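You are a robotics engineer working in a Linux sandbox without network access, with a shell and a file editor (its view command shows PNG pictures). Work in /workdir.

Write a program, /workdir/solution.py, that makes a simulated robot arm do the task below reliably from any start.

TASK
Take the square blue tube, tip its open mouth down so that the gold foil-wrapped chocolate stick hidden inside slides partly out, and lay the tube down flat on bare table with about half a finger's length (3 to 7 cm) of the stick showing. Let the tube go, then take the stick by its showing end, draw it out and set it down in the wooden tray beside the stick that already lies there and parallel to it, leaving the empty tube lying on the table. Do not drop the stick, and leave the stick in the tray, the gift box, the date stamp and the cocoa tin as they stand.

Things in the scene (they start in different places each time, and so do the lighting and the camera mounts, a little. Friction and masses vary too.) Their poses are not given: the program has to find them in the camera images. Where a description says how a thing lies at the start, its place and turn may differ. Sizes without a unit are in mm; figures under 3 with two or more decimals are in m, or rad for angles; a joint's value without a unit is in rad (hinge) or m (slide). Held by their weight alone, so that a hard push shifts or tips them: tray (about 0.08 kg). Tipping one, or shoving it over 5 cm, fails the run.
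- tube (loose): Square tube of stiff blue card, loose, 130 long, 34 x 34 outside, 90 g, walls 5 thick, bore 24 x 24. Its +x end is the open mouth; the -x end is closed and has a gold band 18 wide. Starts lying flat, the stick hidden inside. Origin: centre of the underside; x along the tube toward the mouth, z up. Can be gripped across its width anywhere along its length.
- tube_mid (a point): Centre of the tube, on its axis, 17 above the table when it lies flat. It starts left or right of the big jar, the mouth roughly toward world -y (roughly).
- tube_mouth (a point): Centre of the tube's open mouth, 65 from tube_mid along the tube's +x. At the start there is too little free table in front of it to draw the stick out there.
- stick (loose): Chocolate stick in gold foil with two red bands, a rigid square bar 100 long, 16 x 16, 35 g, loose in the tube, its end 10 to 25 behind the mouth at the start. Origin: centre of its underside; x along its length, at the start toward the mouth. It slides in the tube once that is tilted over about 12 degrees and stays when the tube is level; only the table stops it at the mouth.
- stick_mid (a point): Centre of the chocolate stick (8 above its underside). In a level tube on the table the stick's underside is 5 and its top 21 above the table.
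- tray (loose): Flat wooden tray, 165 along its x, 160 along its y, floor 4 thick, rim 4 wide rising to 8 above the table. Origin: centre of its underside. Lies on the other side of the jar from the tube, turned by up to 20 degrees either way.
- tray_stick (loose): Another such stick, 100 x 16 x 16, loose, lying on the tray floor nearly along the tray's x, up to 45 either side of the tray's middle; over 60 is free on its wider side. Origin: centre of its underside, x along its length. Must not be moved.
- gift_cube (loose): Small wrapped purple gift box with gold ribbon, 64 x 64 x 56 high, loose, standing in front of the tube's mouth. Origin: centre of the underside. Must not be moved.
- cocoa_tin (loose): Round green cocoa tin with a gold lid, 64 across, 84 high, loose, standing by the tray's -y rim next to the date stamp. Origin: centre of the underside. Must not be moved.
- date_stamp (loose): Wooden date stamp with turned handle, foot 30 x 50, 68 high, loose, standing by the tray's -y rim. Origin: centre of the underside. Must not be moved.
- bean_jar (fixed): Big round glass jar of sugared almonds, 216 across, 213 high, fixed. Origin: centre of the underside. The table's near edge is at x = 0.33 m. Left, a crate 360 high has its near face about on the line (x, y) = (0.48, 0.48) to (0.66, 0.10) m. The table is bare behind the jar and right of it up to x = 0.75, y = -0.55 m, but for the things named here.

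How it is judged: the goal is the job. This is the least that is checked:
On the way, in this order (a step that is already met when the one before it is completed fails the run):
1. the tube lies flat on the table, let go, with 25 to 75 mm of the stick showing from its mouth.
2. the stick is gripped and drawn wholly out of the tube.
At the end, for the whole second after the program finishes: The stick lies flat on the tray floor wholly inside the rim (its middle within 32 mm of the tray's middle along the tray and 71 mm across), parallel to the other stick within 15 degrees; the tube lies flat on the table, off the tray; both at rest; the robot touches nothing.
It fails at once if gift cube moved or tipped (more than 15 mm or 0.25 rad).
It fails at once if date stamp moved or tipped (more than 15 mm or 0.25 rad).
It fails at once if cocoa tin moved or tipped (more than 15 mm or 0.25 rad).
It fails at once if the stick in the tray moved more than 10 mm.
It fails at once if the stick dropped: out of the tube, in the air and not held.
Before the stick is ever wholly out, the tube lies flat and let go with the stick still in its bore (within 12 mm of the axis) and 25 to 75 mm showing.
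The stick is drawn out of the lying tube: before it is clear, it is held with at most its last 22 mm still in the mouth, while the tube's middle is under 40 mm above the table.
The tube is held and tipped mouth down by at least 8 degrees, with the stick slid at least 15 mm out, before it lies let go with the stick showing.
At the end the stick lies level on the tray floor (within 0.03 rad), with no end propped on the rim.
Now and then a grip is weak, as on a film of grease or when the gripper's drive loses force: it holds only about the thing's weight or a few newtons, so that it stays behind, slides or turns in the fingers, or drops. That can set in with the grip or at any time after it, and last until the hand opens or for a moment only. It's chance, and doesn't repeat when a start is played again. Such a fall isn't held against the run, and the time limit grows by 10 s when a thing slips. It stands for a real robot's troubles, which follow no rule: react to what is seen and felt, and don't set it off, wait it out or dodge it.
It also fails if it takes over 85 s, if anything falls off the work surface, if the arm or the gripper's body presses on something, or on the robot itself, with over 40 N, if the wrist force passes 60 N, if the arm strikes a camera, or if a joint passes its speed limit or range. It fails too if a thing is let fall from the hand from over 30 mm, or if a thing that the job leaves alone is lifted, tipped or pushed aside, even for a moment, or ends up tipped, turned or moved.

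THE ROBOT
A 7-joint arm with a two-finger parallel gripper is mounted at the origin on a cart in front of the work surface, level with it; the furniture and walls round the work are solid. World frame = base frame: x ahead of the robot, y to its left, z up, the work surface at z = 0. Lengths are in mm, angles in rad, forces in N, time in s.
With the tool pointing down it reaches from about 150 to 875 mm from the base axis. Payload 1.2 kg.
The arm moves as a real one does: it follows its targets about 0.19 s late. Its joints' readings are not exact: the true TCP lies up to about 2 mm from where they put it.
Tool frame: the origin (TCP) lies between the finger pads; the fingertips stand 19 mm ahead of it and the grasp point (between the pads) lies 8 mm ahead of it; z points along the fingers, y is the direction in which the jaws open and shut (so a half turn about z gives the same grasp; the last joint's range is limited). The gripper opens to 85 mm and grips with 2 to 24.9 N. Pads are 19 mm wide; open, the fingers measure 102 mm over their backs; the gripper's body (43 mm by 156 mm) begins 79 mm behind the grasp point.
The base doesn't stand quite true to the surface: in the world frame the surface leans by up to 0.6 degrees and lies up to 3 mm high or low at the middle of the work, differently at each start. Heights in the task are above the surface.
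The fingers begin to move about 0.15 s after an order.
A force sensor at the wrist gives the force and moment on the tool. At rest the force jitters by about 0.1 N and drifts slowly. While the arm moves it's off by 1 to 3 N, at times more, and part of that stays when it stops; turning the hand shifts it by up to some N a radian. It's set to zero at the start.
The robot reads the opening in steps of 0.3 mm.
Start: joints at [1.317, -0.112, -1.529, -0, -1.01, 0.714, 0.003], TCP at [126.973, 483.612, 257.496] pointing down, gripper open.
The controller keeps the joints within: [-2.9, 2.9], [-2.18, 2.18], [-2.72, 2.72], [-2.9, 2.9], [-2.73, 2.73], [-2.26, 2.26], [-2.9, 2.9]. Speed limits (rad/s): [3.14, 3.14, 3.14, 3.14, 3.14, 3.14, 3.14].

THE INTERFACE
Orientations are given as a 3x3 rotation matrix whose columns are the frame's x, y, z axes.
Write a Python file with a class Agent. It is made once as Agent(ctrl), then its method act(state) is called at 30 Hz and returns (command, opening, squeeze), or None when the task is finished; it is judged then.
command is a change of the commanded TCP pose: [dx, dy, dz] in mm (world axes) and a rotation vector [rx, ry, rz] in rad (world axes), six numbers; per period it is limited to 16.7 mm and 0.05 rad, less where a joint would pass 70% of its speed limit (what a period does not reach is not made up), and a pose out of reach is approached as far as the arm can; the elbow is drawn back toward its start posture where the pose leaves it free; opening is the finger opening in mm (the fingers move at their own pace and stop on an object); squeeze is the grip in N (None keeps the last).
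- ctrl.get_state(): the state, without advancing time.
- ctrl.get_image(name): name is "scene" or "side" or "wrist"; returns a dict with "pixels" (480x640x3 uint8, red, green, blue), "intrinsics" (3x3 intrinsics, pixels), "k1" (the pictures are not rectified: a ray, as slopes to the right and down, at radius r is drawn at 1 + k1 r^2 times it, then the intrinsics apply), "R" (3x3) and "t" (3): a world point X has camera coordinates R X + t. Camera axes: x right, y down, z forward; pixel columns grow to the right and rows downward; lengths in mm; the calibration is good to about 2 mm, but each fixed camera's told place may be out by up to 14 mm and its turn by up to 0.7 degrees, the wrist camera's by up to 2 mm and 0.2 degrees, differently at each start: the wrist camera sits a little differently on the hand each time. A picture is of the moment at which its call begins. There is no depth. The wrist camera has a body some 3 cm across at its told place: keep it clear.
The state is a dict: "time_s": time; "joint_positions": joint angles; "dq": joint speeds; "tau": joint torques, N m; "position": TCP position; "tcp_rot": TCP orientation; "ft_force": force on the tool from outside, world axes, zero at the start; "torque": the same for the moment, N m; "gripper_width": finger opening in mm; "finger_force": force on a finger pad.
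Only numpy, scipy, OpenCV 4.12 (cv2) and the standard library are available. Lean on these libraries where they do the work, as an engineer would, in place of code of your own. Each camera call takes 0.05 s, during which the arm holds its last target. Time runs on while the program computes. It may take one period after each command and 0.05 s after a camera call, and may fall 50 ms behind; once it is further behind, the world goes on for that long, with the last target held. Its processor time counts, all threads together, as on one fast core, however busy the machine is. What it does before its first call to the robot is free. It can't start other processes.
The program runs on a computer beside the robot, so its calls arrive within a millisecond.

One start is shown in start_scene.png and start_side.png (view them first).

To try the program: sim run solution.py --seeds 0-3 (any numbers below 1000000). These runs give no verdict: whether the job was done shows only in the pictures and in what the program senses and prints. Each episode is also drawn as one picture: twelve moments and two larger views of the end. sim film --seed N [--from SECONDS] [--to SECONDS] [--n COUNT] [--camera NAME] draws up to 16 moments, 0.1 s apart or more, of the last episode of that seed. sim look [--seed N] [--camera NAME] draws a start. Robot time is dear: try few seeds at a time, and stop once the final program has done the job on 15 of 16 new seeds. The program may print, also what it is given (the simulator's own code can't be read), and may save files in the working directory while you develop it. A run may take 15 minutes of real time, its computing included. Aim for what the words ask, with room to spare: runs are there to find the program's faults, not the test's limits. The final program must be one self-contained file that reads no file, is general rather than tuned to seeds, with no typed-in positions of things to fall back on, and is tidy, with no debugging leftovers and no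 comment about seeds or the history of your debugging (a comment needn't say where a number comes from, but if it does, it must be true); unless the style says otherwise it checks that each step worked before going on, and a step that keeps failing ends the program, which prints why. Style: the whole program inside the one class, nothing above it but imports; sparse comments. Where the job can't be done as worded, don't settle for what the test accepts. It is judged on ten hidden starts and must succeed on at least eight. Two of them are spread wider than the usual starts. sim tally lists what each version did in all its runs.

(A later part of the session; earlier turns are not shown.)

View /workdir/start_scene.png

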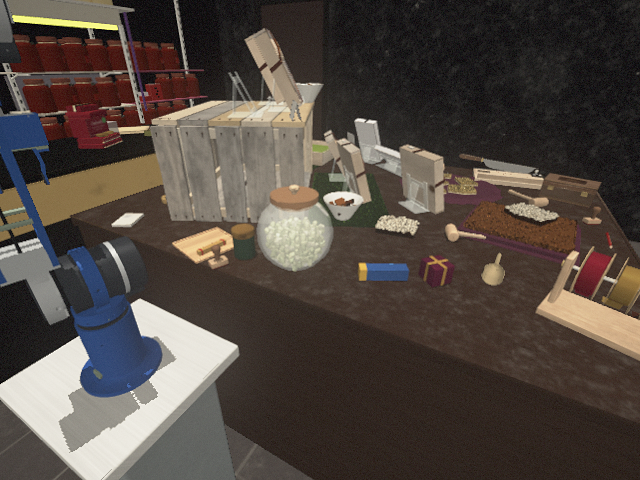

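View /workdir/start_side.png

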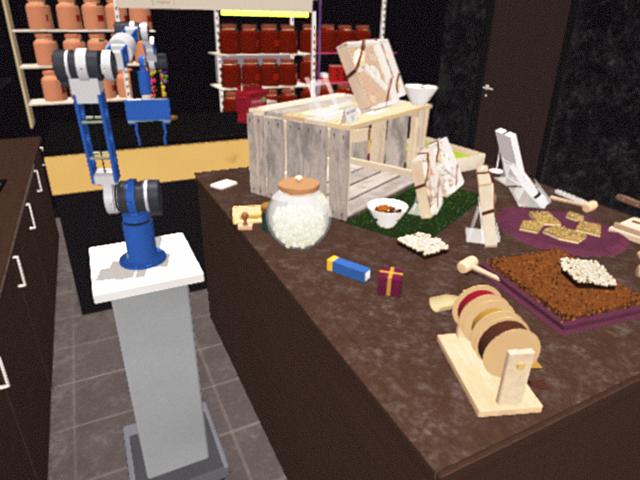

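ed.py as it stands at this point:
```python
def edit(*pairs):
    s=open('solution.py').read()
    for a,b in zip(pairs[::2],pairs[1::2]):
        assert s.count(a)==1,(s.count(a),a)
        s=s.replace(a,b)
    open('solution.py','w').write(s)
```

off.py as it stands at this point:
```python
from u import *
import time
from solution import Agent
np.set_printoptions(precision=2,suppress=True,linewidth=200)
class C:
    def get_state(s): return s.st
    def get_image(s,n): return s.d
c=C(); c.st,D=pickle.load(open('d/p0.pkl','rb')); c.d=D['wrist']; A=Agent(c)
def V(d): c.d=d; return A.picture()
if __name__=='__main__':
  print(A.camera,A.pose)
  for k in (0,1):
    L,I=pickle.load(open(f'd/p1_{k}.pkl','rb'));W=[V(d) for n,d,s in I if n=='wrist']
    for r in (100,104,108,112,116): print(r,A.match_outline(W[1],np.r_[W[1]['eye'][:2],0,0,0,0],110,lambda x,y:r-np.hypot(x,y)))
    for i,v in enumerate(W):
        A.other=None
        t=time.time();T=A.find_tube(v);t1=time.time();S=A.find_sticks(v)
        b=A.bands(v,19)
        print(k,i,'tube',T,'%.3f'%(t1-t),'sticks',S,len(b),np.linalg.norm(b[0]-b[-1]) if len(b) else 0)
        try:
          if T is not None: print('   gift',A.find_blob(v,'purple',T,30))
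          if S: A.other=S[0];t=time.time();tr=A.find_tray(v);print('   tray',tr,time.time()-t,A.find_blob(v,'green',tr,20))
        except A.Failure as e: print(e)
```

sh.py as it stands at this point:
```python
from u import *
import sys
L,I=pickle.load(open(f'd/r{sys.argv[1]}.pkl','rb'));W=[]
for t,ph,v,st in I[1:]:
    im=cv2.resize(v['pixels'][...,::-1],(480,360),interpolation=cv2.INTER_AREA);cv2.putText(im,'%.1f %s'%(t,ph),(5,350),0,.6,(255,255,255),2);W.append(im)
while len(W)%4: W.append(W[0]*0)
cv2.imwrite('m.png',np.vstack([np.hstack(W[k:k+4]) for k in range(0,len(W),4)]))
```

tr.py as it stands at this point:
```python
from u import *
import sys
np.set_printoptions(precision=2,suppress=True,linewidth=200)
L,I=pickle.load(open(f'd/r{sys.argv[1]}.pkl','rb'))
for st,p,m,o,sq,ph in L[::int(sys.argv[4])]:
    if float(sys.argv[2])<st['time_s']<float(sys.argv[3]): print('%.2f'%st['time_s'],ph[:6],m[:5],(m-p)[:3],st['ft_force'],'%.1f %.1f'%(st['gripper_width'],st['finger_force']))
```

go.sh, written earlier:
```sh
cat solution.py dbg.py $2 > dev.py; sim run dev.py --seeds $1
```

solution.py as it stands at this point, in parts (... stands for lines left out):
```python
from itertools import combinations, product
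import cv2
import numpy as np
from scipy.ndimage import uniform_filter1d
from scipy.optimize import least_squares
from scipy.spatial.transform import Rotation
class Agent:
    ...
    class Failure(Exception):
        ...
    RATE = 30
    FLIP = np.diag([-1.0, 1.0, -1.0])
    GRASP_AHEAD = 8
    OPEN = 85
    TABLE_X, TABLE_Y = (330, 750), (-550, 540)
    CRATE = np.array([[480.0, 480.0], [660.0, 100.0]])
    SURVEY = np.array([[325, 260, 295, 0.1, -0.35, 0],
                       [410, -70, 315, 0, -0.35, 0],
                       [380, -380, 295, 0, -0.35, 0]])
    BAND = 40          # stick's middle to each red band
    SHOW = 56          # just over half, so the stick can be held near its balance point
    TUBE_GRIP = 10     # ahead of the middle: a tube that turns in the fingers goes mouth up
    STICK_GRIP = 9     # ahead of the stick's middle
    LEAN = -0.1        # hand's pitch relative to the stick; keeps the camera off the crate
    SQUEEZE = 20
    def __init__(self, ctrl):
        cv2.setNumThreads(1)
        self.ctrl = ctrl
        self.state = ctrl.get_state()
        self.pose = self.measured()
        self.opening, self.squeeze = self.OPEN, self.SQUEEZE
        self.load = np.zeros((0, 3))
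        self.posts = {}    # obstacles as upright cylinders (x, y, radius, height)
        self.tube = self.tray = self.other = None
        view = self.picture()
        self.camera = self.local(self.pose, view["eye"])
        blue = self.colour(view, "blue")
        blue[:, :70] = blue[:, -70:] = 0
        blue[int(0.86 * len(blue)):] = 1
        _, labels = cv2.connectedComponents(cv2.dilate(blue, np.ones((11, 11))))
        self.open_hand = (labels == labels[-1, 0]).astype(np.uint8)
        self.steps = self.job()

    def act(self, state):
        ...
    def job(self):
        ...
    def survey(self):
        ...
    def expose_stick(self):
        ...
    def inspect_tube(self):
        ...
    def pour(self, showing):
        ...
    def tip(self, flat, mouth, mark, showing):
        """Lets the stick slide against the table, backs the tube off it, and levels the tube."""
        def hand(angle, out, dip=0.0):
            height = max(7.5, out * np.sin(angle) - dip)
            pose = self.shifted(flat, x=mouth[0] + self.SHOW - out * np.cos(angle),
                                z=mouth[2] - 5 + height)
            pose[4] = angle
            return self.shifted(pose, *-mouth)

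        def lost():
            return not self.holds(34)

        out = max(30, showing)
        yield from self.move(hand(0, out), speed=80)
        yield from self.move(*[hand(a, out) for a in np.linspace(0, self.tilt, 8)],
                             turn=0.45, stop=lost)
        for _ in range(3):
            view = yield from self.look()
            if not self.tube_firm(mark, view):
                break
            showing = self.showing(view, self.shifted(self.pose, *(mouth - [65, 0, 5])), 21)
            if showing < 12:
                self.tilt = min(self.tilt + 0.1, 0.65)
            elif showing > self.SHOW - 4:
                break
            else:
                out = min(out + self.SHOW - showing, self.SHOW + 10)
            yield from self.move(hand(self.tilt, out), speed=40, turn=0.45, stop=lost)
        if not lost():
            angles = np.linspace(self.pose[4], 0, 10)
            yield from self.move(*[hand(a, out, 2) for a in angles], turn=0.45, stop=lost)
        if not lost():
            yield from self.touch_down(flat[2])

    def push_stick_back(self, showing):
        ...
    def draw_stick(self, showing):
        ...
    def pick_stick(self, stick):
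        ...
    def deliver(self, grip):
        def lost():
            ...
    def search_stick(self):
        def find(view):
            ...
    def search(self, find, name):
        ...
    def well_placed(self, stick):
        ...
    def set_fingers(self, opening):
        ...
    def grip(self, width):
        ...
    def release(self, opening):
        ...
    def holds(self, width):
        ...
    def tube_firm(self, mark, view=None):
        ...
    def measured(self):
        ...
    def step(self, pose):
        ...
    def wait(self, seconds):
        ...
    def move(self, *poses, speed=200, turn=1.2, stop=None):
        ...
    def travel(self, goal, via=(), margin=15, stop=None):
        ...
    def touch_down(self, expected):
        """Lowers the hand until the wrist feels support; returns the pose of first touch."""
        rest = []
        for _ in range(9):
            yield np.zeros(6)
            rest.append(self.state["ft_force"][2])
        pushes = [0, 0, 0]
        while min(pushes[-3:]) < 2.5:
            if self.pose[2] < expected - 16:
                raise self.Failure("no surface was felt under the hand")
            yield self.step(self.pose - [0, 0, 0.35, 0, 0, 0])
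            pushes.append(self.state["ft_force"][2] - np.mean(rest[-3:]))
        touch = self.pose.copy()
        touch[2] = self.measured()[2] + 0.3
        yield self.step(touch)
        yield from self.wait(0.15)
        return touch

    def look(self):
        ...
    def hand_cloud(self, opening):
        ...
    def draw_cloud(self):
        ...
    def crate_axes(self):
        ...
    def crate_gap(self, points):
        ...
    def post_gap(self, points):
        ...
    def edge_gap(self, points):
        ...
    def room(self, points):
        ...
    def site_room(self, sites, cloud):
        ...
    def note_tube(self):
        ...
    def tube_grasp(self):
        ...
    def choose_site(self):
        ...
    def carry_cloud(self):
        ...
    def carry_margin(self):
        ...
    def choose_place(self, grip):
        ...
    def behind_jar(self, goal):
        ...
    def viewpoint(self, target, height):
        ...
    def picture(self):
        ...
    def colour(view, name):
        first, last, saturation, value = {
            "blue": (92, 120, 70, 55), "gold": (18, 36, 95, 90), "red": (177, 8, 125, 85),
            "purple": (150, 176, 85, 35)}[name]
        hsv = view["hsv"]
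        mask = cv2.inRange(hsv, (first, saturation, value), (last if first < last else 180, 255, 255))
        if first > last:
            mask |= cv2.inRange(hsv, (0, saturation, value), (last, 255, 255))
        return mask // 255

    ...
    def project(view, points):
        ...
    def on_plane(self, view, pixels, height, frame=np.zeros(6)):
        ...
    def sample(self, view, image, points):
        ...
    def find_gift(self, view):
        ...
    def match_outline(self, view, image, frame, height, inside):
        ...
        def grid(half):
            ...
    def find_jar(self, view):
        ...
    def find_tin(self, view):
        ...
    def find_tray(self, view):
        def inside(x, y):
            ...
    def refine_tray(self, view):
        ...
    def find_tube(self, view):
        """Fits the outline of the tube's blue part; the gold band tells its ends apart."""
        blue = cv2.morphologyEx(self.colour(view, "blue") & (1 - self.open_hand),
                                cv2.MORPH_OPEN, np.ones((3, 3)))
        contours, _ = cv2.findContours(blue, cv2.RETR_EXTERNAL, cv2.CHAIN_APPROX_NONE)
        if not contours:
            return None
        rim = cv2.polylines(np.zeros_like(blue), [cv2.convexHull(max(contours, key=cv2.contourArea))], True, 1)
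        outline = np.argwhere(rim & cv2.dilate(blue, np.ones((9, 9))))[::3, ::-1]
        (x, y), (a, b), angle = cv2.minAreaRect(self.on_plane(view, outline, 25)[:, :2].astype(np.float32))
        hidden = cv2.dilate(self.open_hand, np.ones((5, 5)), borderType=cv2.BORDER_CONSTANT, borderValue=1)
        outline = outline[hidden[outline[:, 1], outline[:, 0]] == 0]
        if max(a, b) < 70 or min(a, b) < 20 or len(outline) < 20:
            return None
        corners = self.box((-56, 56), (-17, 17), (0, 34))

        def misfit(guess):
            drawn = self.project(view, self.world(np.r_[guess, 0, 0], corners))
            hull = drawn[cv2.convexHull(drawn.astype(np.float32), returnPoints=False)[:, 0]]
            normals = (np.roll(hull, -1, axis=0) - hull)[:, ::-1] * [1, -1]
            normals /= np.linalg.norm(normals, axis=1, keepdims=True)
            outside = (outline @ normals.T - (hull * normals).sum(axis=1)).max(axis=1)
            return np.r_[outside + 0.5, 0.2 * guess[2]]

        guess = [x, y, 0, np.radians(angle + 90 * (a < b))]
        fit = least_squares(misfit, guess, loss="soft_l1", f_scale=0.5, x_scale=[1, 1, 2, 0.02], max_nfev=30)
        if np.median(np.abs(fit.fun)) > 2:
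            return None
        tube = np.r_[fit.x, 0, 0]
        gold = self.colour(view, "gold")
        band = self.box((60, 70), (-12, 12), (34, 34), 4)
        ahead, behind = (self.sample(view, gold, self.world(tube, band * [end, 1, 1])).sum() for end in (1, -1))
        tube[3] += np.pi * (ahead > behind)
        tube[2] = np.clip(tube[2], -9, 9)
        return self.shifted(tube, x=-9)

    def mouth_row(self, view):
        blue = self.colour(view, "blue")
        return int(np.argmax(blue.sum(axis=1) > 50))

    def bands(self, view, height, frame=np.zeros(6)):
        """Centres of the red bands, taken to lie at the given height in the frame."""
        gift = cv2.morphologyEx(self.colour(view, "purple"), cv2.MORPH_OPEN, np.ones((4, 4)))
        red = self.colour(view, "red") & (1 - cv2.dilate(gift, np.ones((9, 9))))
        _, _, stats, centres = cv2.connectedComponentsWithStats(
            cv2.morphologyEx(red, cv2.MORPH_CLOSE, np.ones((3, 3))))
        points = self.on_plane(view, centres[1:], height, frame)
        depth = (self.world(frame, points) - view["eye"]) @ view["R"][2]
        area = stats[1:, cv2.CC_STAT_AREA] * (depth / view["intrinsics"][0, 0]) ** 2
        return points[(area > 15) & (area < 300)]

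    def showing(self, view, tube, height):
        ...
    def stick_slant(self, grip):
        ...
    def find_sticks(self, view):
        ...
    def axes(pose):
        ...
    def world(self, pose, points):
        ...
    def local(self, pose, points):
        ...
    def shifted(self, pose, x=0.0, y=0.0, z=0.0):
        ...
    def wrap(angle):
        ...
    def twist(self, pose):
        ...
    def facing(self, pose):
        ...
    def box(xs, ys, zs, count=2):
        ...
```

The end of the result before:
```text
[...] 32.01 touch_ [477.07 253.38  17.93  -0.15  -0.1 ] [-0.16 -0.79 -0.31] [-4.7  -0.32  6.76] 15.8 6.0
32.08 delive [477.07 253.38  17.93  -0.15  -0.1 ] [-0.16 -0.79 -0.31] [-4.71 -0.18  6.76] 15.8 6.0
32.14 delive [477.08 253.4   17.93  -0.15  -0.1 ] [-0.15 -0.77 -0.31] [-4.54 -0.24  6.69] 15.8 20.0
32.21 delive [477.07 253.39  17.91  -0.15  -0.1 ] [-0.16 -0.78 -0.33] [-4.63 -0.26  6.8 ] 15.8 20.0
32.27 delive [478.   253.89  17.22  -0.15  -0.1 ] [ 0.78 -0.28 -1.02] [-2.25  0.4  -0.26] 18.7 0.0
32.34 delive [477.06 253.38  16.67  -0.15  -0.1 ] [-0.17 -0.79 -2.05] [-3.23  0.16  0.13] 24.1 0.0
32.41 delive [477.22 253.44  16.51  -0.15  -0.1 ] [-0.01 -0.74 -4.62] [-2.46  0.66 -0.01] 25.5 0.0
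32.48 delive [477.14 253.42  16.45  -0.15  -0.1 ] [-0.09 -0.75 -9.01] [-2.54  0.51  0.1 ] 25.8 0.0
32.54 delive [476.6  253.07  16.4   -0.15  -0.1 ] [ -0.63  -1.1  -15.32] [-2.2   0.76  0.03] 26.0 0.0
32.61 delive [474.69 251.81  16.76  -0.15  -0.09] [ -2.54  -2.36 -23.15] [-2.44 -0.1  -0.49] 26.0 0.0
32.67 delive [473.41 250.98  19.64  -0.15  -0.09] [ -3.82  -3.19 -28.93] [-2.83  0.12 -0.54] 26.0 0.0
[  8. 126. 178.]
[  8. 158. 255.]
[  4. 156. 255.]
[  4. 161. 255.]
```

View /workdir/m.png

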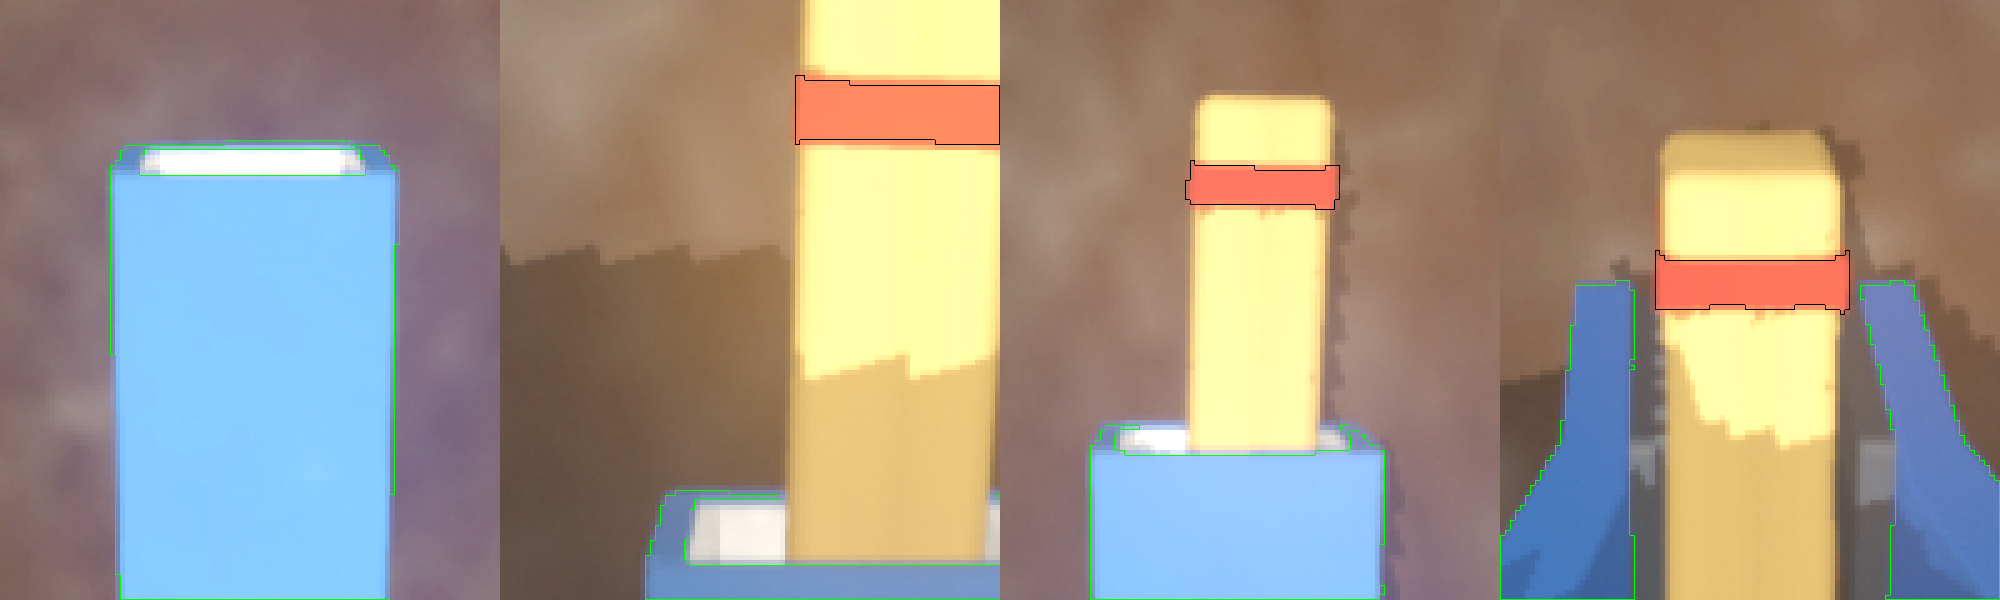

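```bash
cd /workdir; python3 - <<'E'
from ed import edit
edit('''"red": (177, 8, 125, 85),''','''"red": (177, 13, 100, 55),''',
'''        red = self.colour(view, "red") & (1 - cv2.dilate(gift, np.ones((9, 9))))
        _, _, stats, centres = cv2.connectedComponentsWithStats(
            cv2.morphologyEx(red, cv2.MORPH_CLOSE, np.ones((3, 3))))
''','''        red = self.colour(view, "red") & (1 - cv2.dilate(gift, np.ones((9, 9))))
        red &= view["pixels"][..., 1] < 0.75 * view["pixels"][..., 0] - 20
        count, labels, stats, centres = cv2.connectedComponentsWithStats(
            cv2.morphologyEx(red, cv2.MORPH_CLOSE, np.ones((3, 3))))
        by_gold = labels[cv2.dilate(self.colour(view, "gold"), np.ones((7, 7))) > 0]
        by_gold = np.bincount(by_gold, minlength=count)[1:] > 0
''','return points[(area > 15) & (area < 300)]','return points[by_gold & (area > 20) & (area < 300)]',
'"gold": (18, 36, 95, 90)','"gold": (17, 36, 60, 70)',
'''        gold = self.colour(view, "gold")
        band =''','''        gold = self.colour(view, "gold") * view["hsv"][..., 1]
        band =''',
'''        blue = self.colour(view, "blue")
        return int(np.argmax(blue.sum(axis=1) > 50))
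''','''        """The picture row where the held tube's top face begins."""
        wide = self.colour(view, "blue").sum(axis=1) > 60
        return int(np.argmax(np.convolve(wide, np.ones(15), "valid") == 15))
''',
'touch[2] = self.measured()[2] + 0.3\n        yield self.step(touch)','touch[2] = self.measured()[2] + 0.2\n        yield self.step(touch + [0, 0, 0.8, 0, 0, 0])',
'height = max(7.5,','height = max(9,',
'''        out = max(30, showing)
        yield from self.move(hand(0, out), speed=80)
''','''        out = max(36, showing)
        yield from self.move(flat + [0, 0, 6, 0, 0, 0], speed=60)
        yield from self.wait(0.3)
        yield from self.move(hand(0, out), speed=60)
''',
'''self.tilt, 8)],
                             turn=0.45''','''self.tilt, 8)],
                             turn=0.3''',
'''        blue = cv2.morphologyEx(self.colour(view, "blue") & (1 - self.open_hand),
                                cv2.MORPH_OPEN, np.ones((3, 3)))
''','''        blue = self.colour(view, "blue") & (1 - self.open_hand)
''')
E
python3 - <<'E'
from off import *
L,I=pickle.load(open('d/r1.pkl','rb'))
for i in (3,4,9,10): v=V(I[i][2]);t=A.find_tube(v);print(i,t,A.showing(v,t,17))
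for i in (4,5,7,8,9,10):
    v=V(I[i][2]);b=A.colour(v,'blue');z=[]
    for r in range(215,275,3):
        x=np.nonzero(b[r])[0];p=A.on_plane(v,[[x[0]-.5,r],[x[-1]+.5,r]],34);w=np.linalg.norm(p[0]-p[1]);z.append((v['eye'][2]-34)*(1-34/w))
    print(i,A.mouth_row(v),np.mean(z))
E
python3 off.py 2>&1 | tail -3; sh go.sh 0;sh go.sh 28
```

```text
3 [ 516.58 -308.76    3.19    5.22    0.      0.  ] 0
4 [ 518.15 -307.7     0.66    5.22    0.      0.  ] 97.0754917446167
9 [ 503.68 -322.59    0.51    4.44    0.      0.  ] 39.615888817259076
10 [ 503.4  -324.28    2.      4.44    0.      0.  ] 37.5320309158256
4 286 1.4810358318526382
5 203 -0.6005941003755074
7 203 0.0005922988968660586
8 203 12.891038307542724
9 286 3.899143474982206
10 286 3.753302436309891
    for r in (100,104,108,112,116): print(r,A.match_outline(W[1],np.r_[W[1]['eye'][:2],0,0,0,0],110,lambda x,y:r-np.hypot(x,y)))
                                            ~~~~~~~~~~~~~~~^^^^^^^^^^^^^^^^^^^^^^^^^^^^^^^^^^^^^^^^^^^^^^^^^^^^^^^^^^^^^^^^^^^^
TypeError: Agent.match_outline() missing 1 required positional argument: 'inside'
seed 0: ran (36.72 s, 0.2 s of it while the program computed)
  peaks (forces smoothed over 0.04 s; joint_speed as a share of its limit): {'wrist_N': 7.22, 'joint_speed': 0.71}
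  printed:
    0.1-5.4 survey [] -> None w 84.6 f 0.0
       8.6 showing 0.0 
    5.4-8.6 inspect_tube [] -> 0.0 [513.46 215.15   6.1    4.25   0.     0.  ]
       8.6 choose_site [435.   335.     6.1   -1.77   0.     0.  ] 
    9.7-10.4 grip [34.0] -> 1.0 w 34.0 f 20.0
       10.4 mouth_row 204.0 
       11.2 mouth_row 204.0 
    12.2-13.9 touch_down [24.0] -> [432.8  324.12  24.89  -1.77  -0.    -0.  ] w 34.0 f 20.0
       13.9 mouth_row 204.0 
       17.4 mouth_row 204.0 
       17.4 showing 44.9 
       18.4 mouth_row 204.0 
       18.4 showing 54.21 
    19.7-21.0 touch_down [24.9] -> [431.04 315.4   24.83  -1.77   0.     0.  ] w 34.0 f 20.0
    13.9-21.0 tip [204.0, 0.0] -> None w 34.0 f 20.0
    8.6-22.0 pour [0.0] -> None w 58.0 f 0.0
       22.9 showing 54.46 
    22.0-22.9 inspect_tube [] -> 54.46 [433.38 324.27   7.19   4.51   0.     0.  ]
    24.5-25.2 grip [16.0] -> 1.0 w 15.8 f 20.0
       26.7 stick_slant 0.0 
    22.9-26.7 draw_stick [54.5] -> 10.54 w 15.8 f 20.0
       26.7 choose_place [ 619.27 -374.53   18.      0.23   -0.1     0.  ] 
       30.7 choose_place [ 616.8  -375.5    18.      0.23   -0.1     0.  ] 
       30.7 stick_slant 0.0 
    31.8-32.9 touch_down [18.0] -> [ 616.8  -375.5    21.44    0.23   -0.1     0.  ] w 15.8 f 6.0
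    26.7-34.3 deliver [10.5] -> None w 26.0 f 0.0
       35.4 well_placed 1.0 (array([  5.2 , -41.76,   0.  ]), array([  0.52, -21.21,   4.  ]), np.float64(-0.003))
    34.3-35.4 search_stick [] -> [ 604.21 -380.26    4.      0.23    0.      0.  ] w 84.6 f 0.0
       35.4 well_placed 1.0 (array([  5.2 , -41.76,   0.  ]), array([  0.52, -21.21,   4.  ]), np.float64(-0.003))
    Done: the stick lies in the tray.
    log d/r2.pkl {'jar': array([487., -96.]), 'gift': array([445.,  88.]), 'tin': array([ 667., -488.])} [ 600.51 -359.36    0.      0.15    0.      0.  ] [ 589.61 -340.79    4.      0.23    0.      0.  ]
seed 0 drawn, picture: /workdir/pics/film_6_0.png
1 run
seed 28: ran (38.69 s, 0.14 s of it while the program computed)
  peaks (forces smoothed over 0.04 s; joint_speed as a share of its limit): {'wrist_N': 6.49, 'joint_speed': 0.69}
  printed:
    0.1-5.3 survey [] -> None w 84.6 f 0.0
       8.7 showing 0.0 
    5.3-8.7 inspect_tube [] -> 0.0 [439.62 359.88   3.44   4.5    0.     0.  ]
       8.7 choose_site [390.   455.     3.44  -1.26   0.     0.  ] 
    9.7-10.5 grip [34.0] -> 1.0 w 34.0 f 20.0
       10.5 mouth_row 203.0 
       11.2 mouth_row 203.0 
    12.1-13.6 touch_down [21.4] -> [393.13 445.18  25.4   -1.26   0.     0.  ] w 34.0 f 20.0
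       13.6 mouth_row 203.0 
       17.1 mouth_row 203.0 
       17.1 showing 8.75 
       18.1 mouth_row 203.0 
       18.1 showing 46.02 
       19.1 mouth_row 203.0 
       19.1 showing 58.22 
    20.6-21.9 touch_down [25.4] -> [396.17 435.64  24.04  -1.26  -0.     0.  ] w 34.0 f 20.0
    13.6-21.9 tip [203.0, 0.0] -> None w 34.0 f 20.0
    8.7-22.9 pour [0.0] -> None w 58.0 f 0.0
       24.7 showing 55.78 
    22.9-24.7 inspect_tube [] -> 55.78 [398.38 440.44   2.77   5.01   0.     0.  ]
    26.3-27.0 grip [16.0] -> 1.0 w 15.8 f 19.8
       28.5 stick_slant 0.0 
    24.7-28.5 draw_stick [55.8] -> 9.22 w 15.8 f 19.8
       28.5 choose_place [ 590.72 -333.94   18.      0.25   -0.1     0.  ] 
       32.6 choose_place [ 586.36 -334.3    18.      0.25   -0.1     0.  ] 
       32.6 stick_slant 0.0 
    33.6-34.9 touch_down [18.0] -> [ 586.36 -334.3    20.84    0.25   -0.1     0.  ] w 15.8 f 6.0
    28.5-36.3 deliver [9.2] -> None w 26.0 f 0.0
       37.3 well_placed 1.0 (array([  4.61, -40.79,   0.  ]), array([-5.02,  1.06,  4.  ]), np.float64(-0.005))
    36.3-37.3 search_stick [] -> [ 574.34 -338.17    4.      0.24    0.      0.  ] w 84.6 f 0.0
       37.3 well_placed 1.0 (array([  4.61, -40.79,   0.  ]), array([-5.02,  1.06,  4.  ]), np.float64(-0.005))
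    Done: the stick lies in the tray.
    log d/r3.pkl {'jar': array([489., -94.]), 'gift': array([417., 224.]), 'tin': array([ 674., -459.])} [ 579.46 -337.75    0.      0.29    0.      0.  ] [ 559.81 -299.78    4.      0.25    0.      0.  ]
seed 28 drawn, picture: /workdir/pics/film_7_28.png
1 run
```

```bash
cd /workdir; python3 sh.py 3; python3 tr.py 3 12 28.6 6
```

View /workdir/m.png

View /workdir/pics/film_7_28.png

```text
12.09 touch_ [395.83 438.61  35.16  -1.31   0.  ] [ 2.7  -6.57  1.68] [-1.43  2.17 -1.36] 34.0 20.0
12.29 touch_ [392.2  445.2   33.74  -1.26   0.  ] [-0.93  0.03  0.26] [-1.2   0.66 -1.34] 34.0 20.0
12.49 touch_ [392.79 444.72  32.47  -1.26  -0.  ] [-0.34 -0.46  0.74] [-0.78  0.04 -1.14] 34.0 20.0
12.69 touch_ [394.13 443.5   31.01  -1.26  -0.  ] [ 1.   -1.67  1.38] [-0.89  0.42 -1.53] 34.0 20.0
12.89 touch_ [395.35 443.57  29.7   -1.26  -0.  ] [ 2.22 -1.6   2.17] [-1.2   0.47 -1.8 ] 34.0 20.0
13.09 touch_ [395.42 444.77  28.2   -1.26  -0.  ] [ 2.29 -0.41  2.77] [-0.61  0.04 -1.33] 34.0 20.0
13.29 touch_ [394.   444.5   25.59  -1.26  -0.  ] [ 0.87 -0.68  2.27] [-0.63 -0.4   1.28] 34.0 20.0
13.49 touch_ [394.21 444.07  24.09  -1.26  -0.  ] [ 1.08 -1.11 -2.12] [-0.28 -1.01  2.38] 34.0 20.0
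13.74 tip [394.1  444.04  24.15  -1.26  -0.  ] [ 0.97 -1.14 -4.45] [-0.12 -0.95  2.53] 34.0 20.0
13.94 tip [393.91 444.07  24.33  -1.26  -0.  ] [ 0.78 -1.11 -7.07] [ 0.9  -0.24  0.29] 34.0 20.0
14.14 tip [387.28 443.89  25.37  -1.26  -0.  ] [-5.85 -1.29 -6.03] [-0.72  0.54 -1.55] 34.0 20.0
14.34 tip [388.26 445.73  28.02  -1.26  -0.  ] [-5.27  1.82 -3.25] [-0.4   0.85 -1.36] 34.0 20.0
14.54 tip [392.7  444.7   30.06  -1.26   0.  ] [-3.45  9.   -0.35] [-0.99 -0.14 -2.24] 34.0 20.0
14.74 tip [397.73 437.62  31.71  -1.26   0.  ] [-1.05 10.19  2.17] [-0.68  0.52 -1.64] 34.0 20.0
14.94 tip [400.72 425.55  29.09  -1.27  -0.  ] [ 1.5  -0.52 -0.5 ] [-1.03 -0.   -1.6 ] 34.0 20.0
15.14 tip [399.39 425.09  28.6   -1.26   0.  ] [-0.01 -0.41 -2.97] [-0.99  0.42 -1.29] 34.0 20.0
15.34 tip [397.07 426.19  30.19  -1.25   0.04] [-2.68  1.79 -4.6 ] [-0.99  0.8  -1.55] 34.0 20.0
15.54 tip [398.5  424.65  33.25  -1.26   0.09] [-1.7   1.66 -4.69] [-0.92  0.46 -0.74] 34.0 20.0
15.74 tip [401.4  420.99  36.19  -1.26   0.15] [ 0.66 -0.29 -4.85] [-1.24  0.24 -1.44] 34.0 20.0
15.94 tip [403.59 417.89  39.33  -1.27   0.21] [ 2.21 -1.39 -5.68] [-0.8  -0.08 -1.81] 34.0 20.0
16.14 tip [404.16 416.55  43.32  -1.26   0.27] [ 2.05 -0.44 -6.56] [-1.33 -0.15 -1.81] 34.0 20.0
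16.34 tip [405.06 414.58  48.13  -1.26   0.33] [ 2.13  0.16 -6.53] [-0.25 -0.45 -1.75] 34.0 20.0
16.54 tip [405.87 412.3   52.75  -1.26   0.39] [ 2.41 -0.45 -4.78] [-0.98 -0.57 -1.99] 34.0 20.0
16.74 tip [404.74 412.7   56.04  -1.26   0.43] [ 1.23  0.1  -1.75] [-0.31 -0.73 -1.49] 34.0 20.0
16.94 tip [403.07 414.36  57.03  -1.26   0.44] [-0.44  1.75 -0.76] [-0.57 -0.2  -1.62] 34.0 20.0
17.19 tip [402.52 414.9   57.19  -1.26   0.44] [-0.36  0.71 -0.59] [-0.56 -0.16 -1.57] 34.0 20.0
17.39 tip [400.63 416.68  58.31  -1.26   0.45] [-3.51  6.23 -3.57] [-0.14 -0.53 -1.49] 34.0 20.0
17.59 tip [403.44 413.47  61.84  -1.26   0.49] [-1.65  5.86 -3.15] [-0.36  0.51 -1.38] 34.0 20.0
17.79 tip [407.8  406.71  64.38  -1.27   0.53] [ 2.65 -0.73 -0.8 ] [ 0.63 -1.87 -1.8 ] 34.0 20.0
17.99 tip [406.09 407.44  65.51  -1.26   0.54] [ 0.94 -0.01  0.34] [-0.65 -0.67 -0.98] 34.0 20.0
18.24 tip [405.43 407.77  65.65  -1.26   0.54] [ 0.31 -1.15 -0.7 ] [-0.38 -0.16 -0.95] 34.0 20.0
18.44 tip [403.7  409.34  65.74  -1.26   0.54] [ 0.38 -4.27 -3.38] [-0.36 -0.34 -1.47] 34.0 20.0
18.64 tip [399.98 413.16  66.57  -1.26   0.54] [-2.57 -2.44 -3.74] [-0.6  -0.32 -1.33] 34.0 20.0
18.84 tip [399.18 417.14  69.22  -1.26   0.54] [-3.38  1.53 -1.09] [-0.78 -0.21 -1.45] 34.0 20.0
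19.04 tip [399.5  417.98  70.1   -1.26   0.54] [-3.05  2.38 -0.2 ] [-0.7  -0.19 -1.36] 34.0 20.0
19.29 tip [400.81 416.67  70.13  -1.26   0.54] [-0.24 -1.3   3.5 ] [-0.93 -0.21 -1.11] 34.0 20.0
19.49 tip [406.86 412.89  67.67  -1.27   0.51] [ 6.23 -8.74  8.53] [ 0.42 -2.28 -2.06] 34.0 20.0
19.69 tip [403.59 416.09  60.88  -1.28   0.43] [ 4.32 -9.82  9.68] [-1.27  0.34 -1.96] 34.0 20.0
19.89 tip [402.61 419.8   52.74  -1.28   0.35] [ 4.48 -9.68  9.27] [ 0.35 -0.53 -2.3 ] 34.0 20.0
20.09 tip [401.39 422.68  44.9   -1.27   0.26] [ 4.17 -9.65  6.96] [-0.89  0.06 -1.29] 34.0 20.0
20.29 tip [400.73 424.99  39.01  -1.28   0.17] [ 4.18 -9.44  5.83] [-0.33  0.58 -1.34] 34.0 20.0
20.49 tip [400.66 427.14  34.33  -1.28   0.08] [ 4.45 -8.37  4.48] [-0.97 -0.16 -1.17] 34.0 20.0
20.69 touch_ [396.77 432.04  30.83  -1.27   0.02] [ 0.6  -3.6   1.43] [-1.3   1.19 -1.28] 34.0 20.0
20.89 touch_ [398.59 430.75  29.08  -1.26   0.  ] [ 2.42 -4.89 -0.32] [-0.73  0.17 -1.28] 34.0 20.0
21.09 touch_ [399.37 430.11  28.29  -1.27   0.  ] [ 3.2  -5.53  0.99] [-0.53  0.35 -1.32] 34.0 20.0
21.29 touch_ [400.55 429.32  27.06  -1.27  -0.  ] [ 4.38 -6.31  1.86] [-0.94  0.45 -1.51] 34.0 20.0
21.49 touch_ [402.29 429.72  25.92  -1.27   0.  ] [ 6.12 -5.92  2.82] [-1.07  0.05 -1.33] 34.0 20.0
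21.69 touch_ [401.19 430.66  23.96  -1.27   0.  ] [ 5.02 -4.98  2.96] [-0.63 -0.41  1.47] 34.0 20.0
21.89 touch_ [401.39 430.5   23.09  -1.27  -0.  ] [ 5.22 -5.13 -1.76] [-0.28 -0.79  2.26] 34.0 20.0
22.09 pour [401.38 430.57  22.96  -1.27  -0.  ] [ 5.21 -5.06 -1.89] [-0.49 -0.49  0.91] 34.2 0.0
22.29 pour [395.84 432.01  22.23  -1.26  -0.  ] [-0.33 -3.63 -2.61] [-0.55  0.12 -0.12] 55.2 0.0
22.49 pour [396.61 432.37  22.65  -1.26   0.  ] [  0.44  -3.27 -13.86] [-1.02  0.14  0.24] 58.0 0.0
22.69 pour [396.26 426.81  32.74  -1.27  -0.01] [  0.09  -8.82 -28.77] [-1.03  0.01 -0.75] 58.0 0.0
22.89 pour [401.31 429.32  57.44  -1.27   0.  ] [  5.14  -6.31 -12.41] [-0.97 -0.59  0.46] 58.0 0.0
23.09 inspec [400.35 429.43  68.48  -1.27  -0.  ] [  5.14  -9.23 -12.78] [-0.82  0.3   0.29] 58.6 0.0
23.29 inspec [398.75 431.58  79.22  -1.27  -0.  ] [  4.99 -11.63 -14.78] [-0.64  0.64  0.74] 80.4 0.0
23.49 inspec [397.4  437.39  91.67  -1.27  -0.  ] [ 4.37 -8.09 -5.77] [-0.9   0.44  1.03] 84.6 0.0
23.69 inspec [395.99 441.02  95.94  -1.26   0.  ] [ 2.95 -4.45 -1.5 ] [-0.96 -0.04  0.46] 84.6 0.0
23.94 inspec [394.95 441.22  96.34  -1.26  -0.  ] [-1.43  2.33 -0.16] [-0.73 -0.05  0.28] 84.6 0.0
24.14 inspec [396.06 439.8   97.02  -1.26   0.  ] [-3.27  5.75 -0.02] [-1.31  0.81  0.08] 84.6 0.0
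24.34 inspec [401.48 434.19  98.8   -1.27   0.  ] [0.16 3.43 1.4 ] [-1.24  0.02  0.24] 84.6 0.0
24.54 inspec [406.27 428.55  99.27  -1.28  -0.  ] [ 4.95 -2.21  1.87] [ 0.19 -0.55 -0.12] 84.6 0.0
24.74 draw_s [403.04 429.89  98.13  -1.27   0.  ] [-0.19  0.64  0.32] [-0.96  0.21  0.33] 84.6 0.0
24.99 draw_s [401.91 428.83  96.83  -1.27   0.  ] [-6.36 16.91  7.63] [-0.55  0.17  0.5 ] 81.8 0.0
25.19 draw_s [406.71 412.43  88.44  -1.27  -0.  ] [-11.02  33.12  15.44] [-1.45 -0.37 -0.44] 57.7 0.0
25.39 draw_s [416.93 381.13  73.92  -1.27  -0.01] [-5.16 16.82  8.37] [-1.61  0.86 -0.51] 40.5 0.0
25.59 draw_s [421.29 364.06  66.08  -1.28  -0.01] [-0.87  0.    5.11] [ 0.5  -0.96 -0.34] 39.9 0.0
25.79 draw_s [422.24 363.83  61.82  -1.27  -0.01] [ 0.07 -0.22 15.06] [-1.2   0.62  0.46] 39.9 0.0
25.99 draw_s [423.18 364.15  48.67  -1.27  -0.01] [ 1.01  0.1  17.87] [-0.92  0.32  0.39] 39.9 0.0
26.19 draw_s [422.11 363.64  32.12  -1.27  -0.01] [-0.05 -0.42 10.89] [-1.22 -0.56 -0.42] 39.9 0.0
26.39 grip [421.69 363.53  22.17  -1.27  -0.01] [-0.48 -0.52  1.75] [-0.21 -0.23 -0.18] 39.9 0.0
26.59 grip [421.88 363.75  20.29  -1.27  -0.01] [-0.29 -0.3  -0.13] [-0.79  0.04 -0.03] 39.6 0.0
26.79 grip [421.91 363.76  20.08  -1.27  -0.01] [-0.25 -0.29 -0.34] [-0.83  0.1   0.12] 17.5 0.2
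26.99 grip [421.97 363.75  20.07  -1.27  -0.01] [-0.2  -0.3  -0.35] [-0.65  0.14  0.22] 15.8 19.8
27.19 draw_s [421.97 363.76  20.07  -1.27  -0.01] [-1.29  3.21 -1.36] [-0.72 -0.02  0.74] 15.8 19.8
27.39 draw_s [421.81 363.63  20.02  -1.26  -0.01] [-4.67 13.43 -1.91] [0.21 1.08 1.8 ] 15.8 19.8
27.59 draw_s [423.7  351.82  19.89  -1.26  -0.01] [-6.34 13.07 -2.04] [-1.3   0.51  0.43] 15.8 19.8
27.79 draw_s [428.61 338.23  20.18  -1.27  -0.01] [-5.   10.93 -1.74] [-0.89 -0.24 -0.27] 15.8 19.8
27.99 draw_s [434.39 325.11  21.    -1.27  -0.01] [-2.7   9.   -0.92] [-0.85  0.31  0.33] 15.8 19.8
28.19 draw_s [437.46 315.09  21.33  -1.27  -0.01] [-1.36  4.53 -0.59] [-0.51  0.19  0.02] 15.8 19.8
28.39 draw_s [438.48 310.6   21.42  -1.27  -0.01] [-0.4   0.22 -0.51] [-0.75  0.03 -0.55] 15.8 19.8
```

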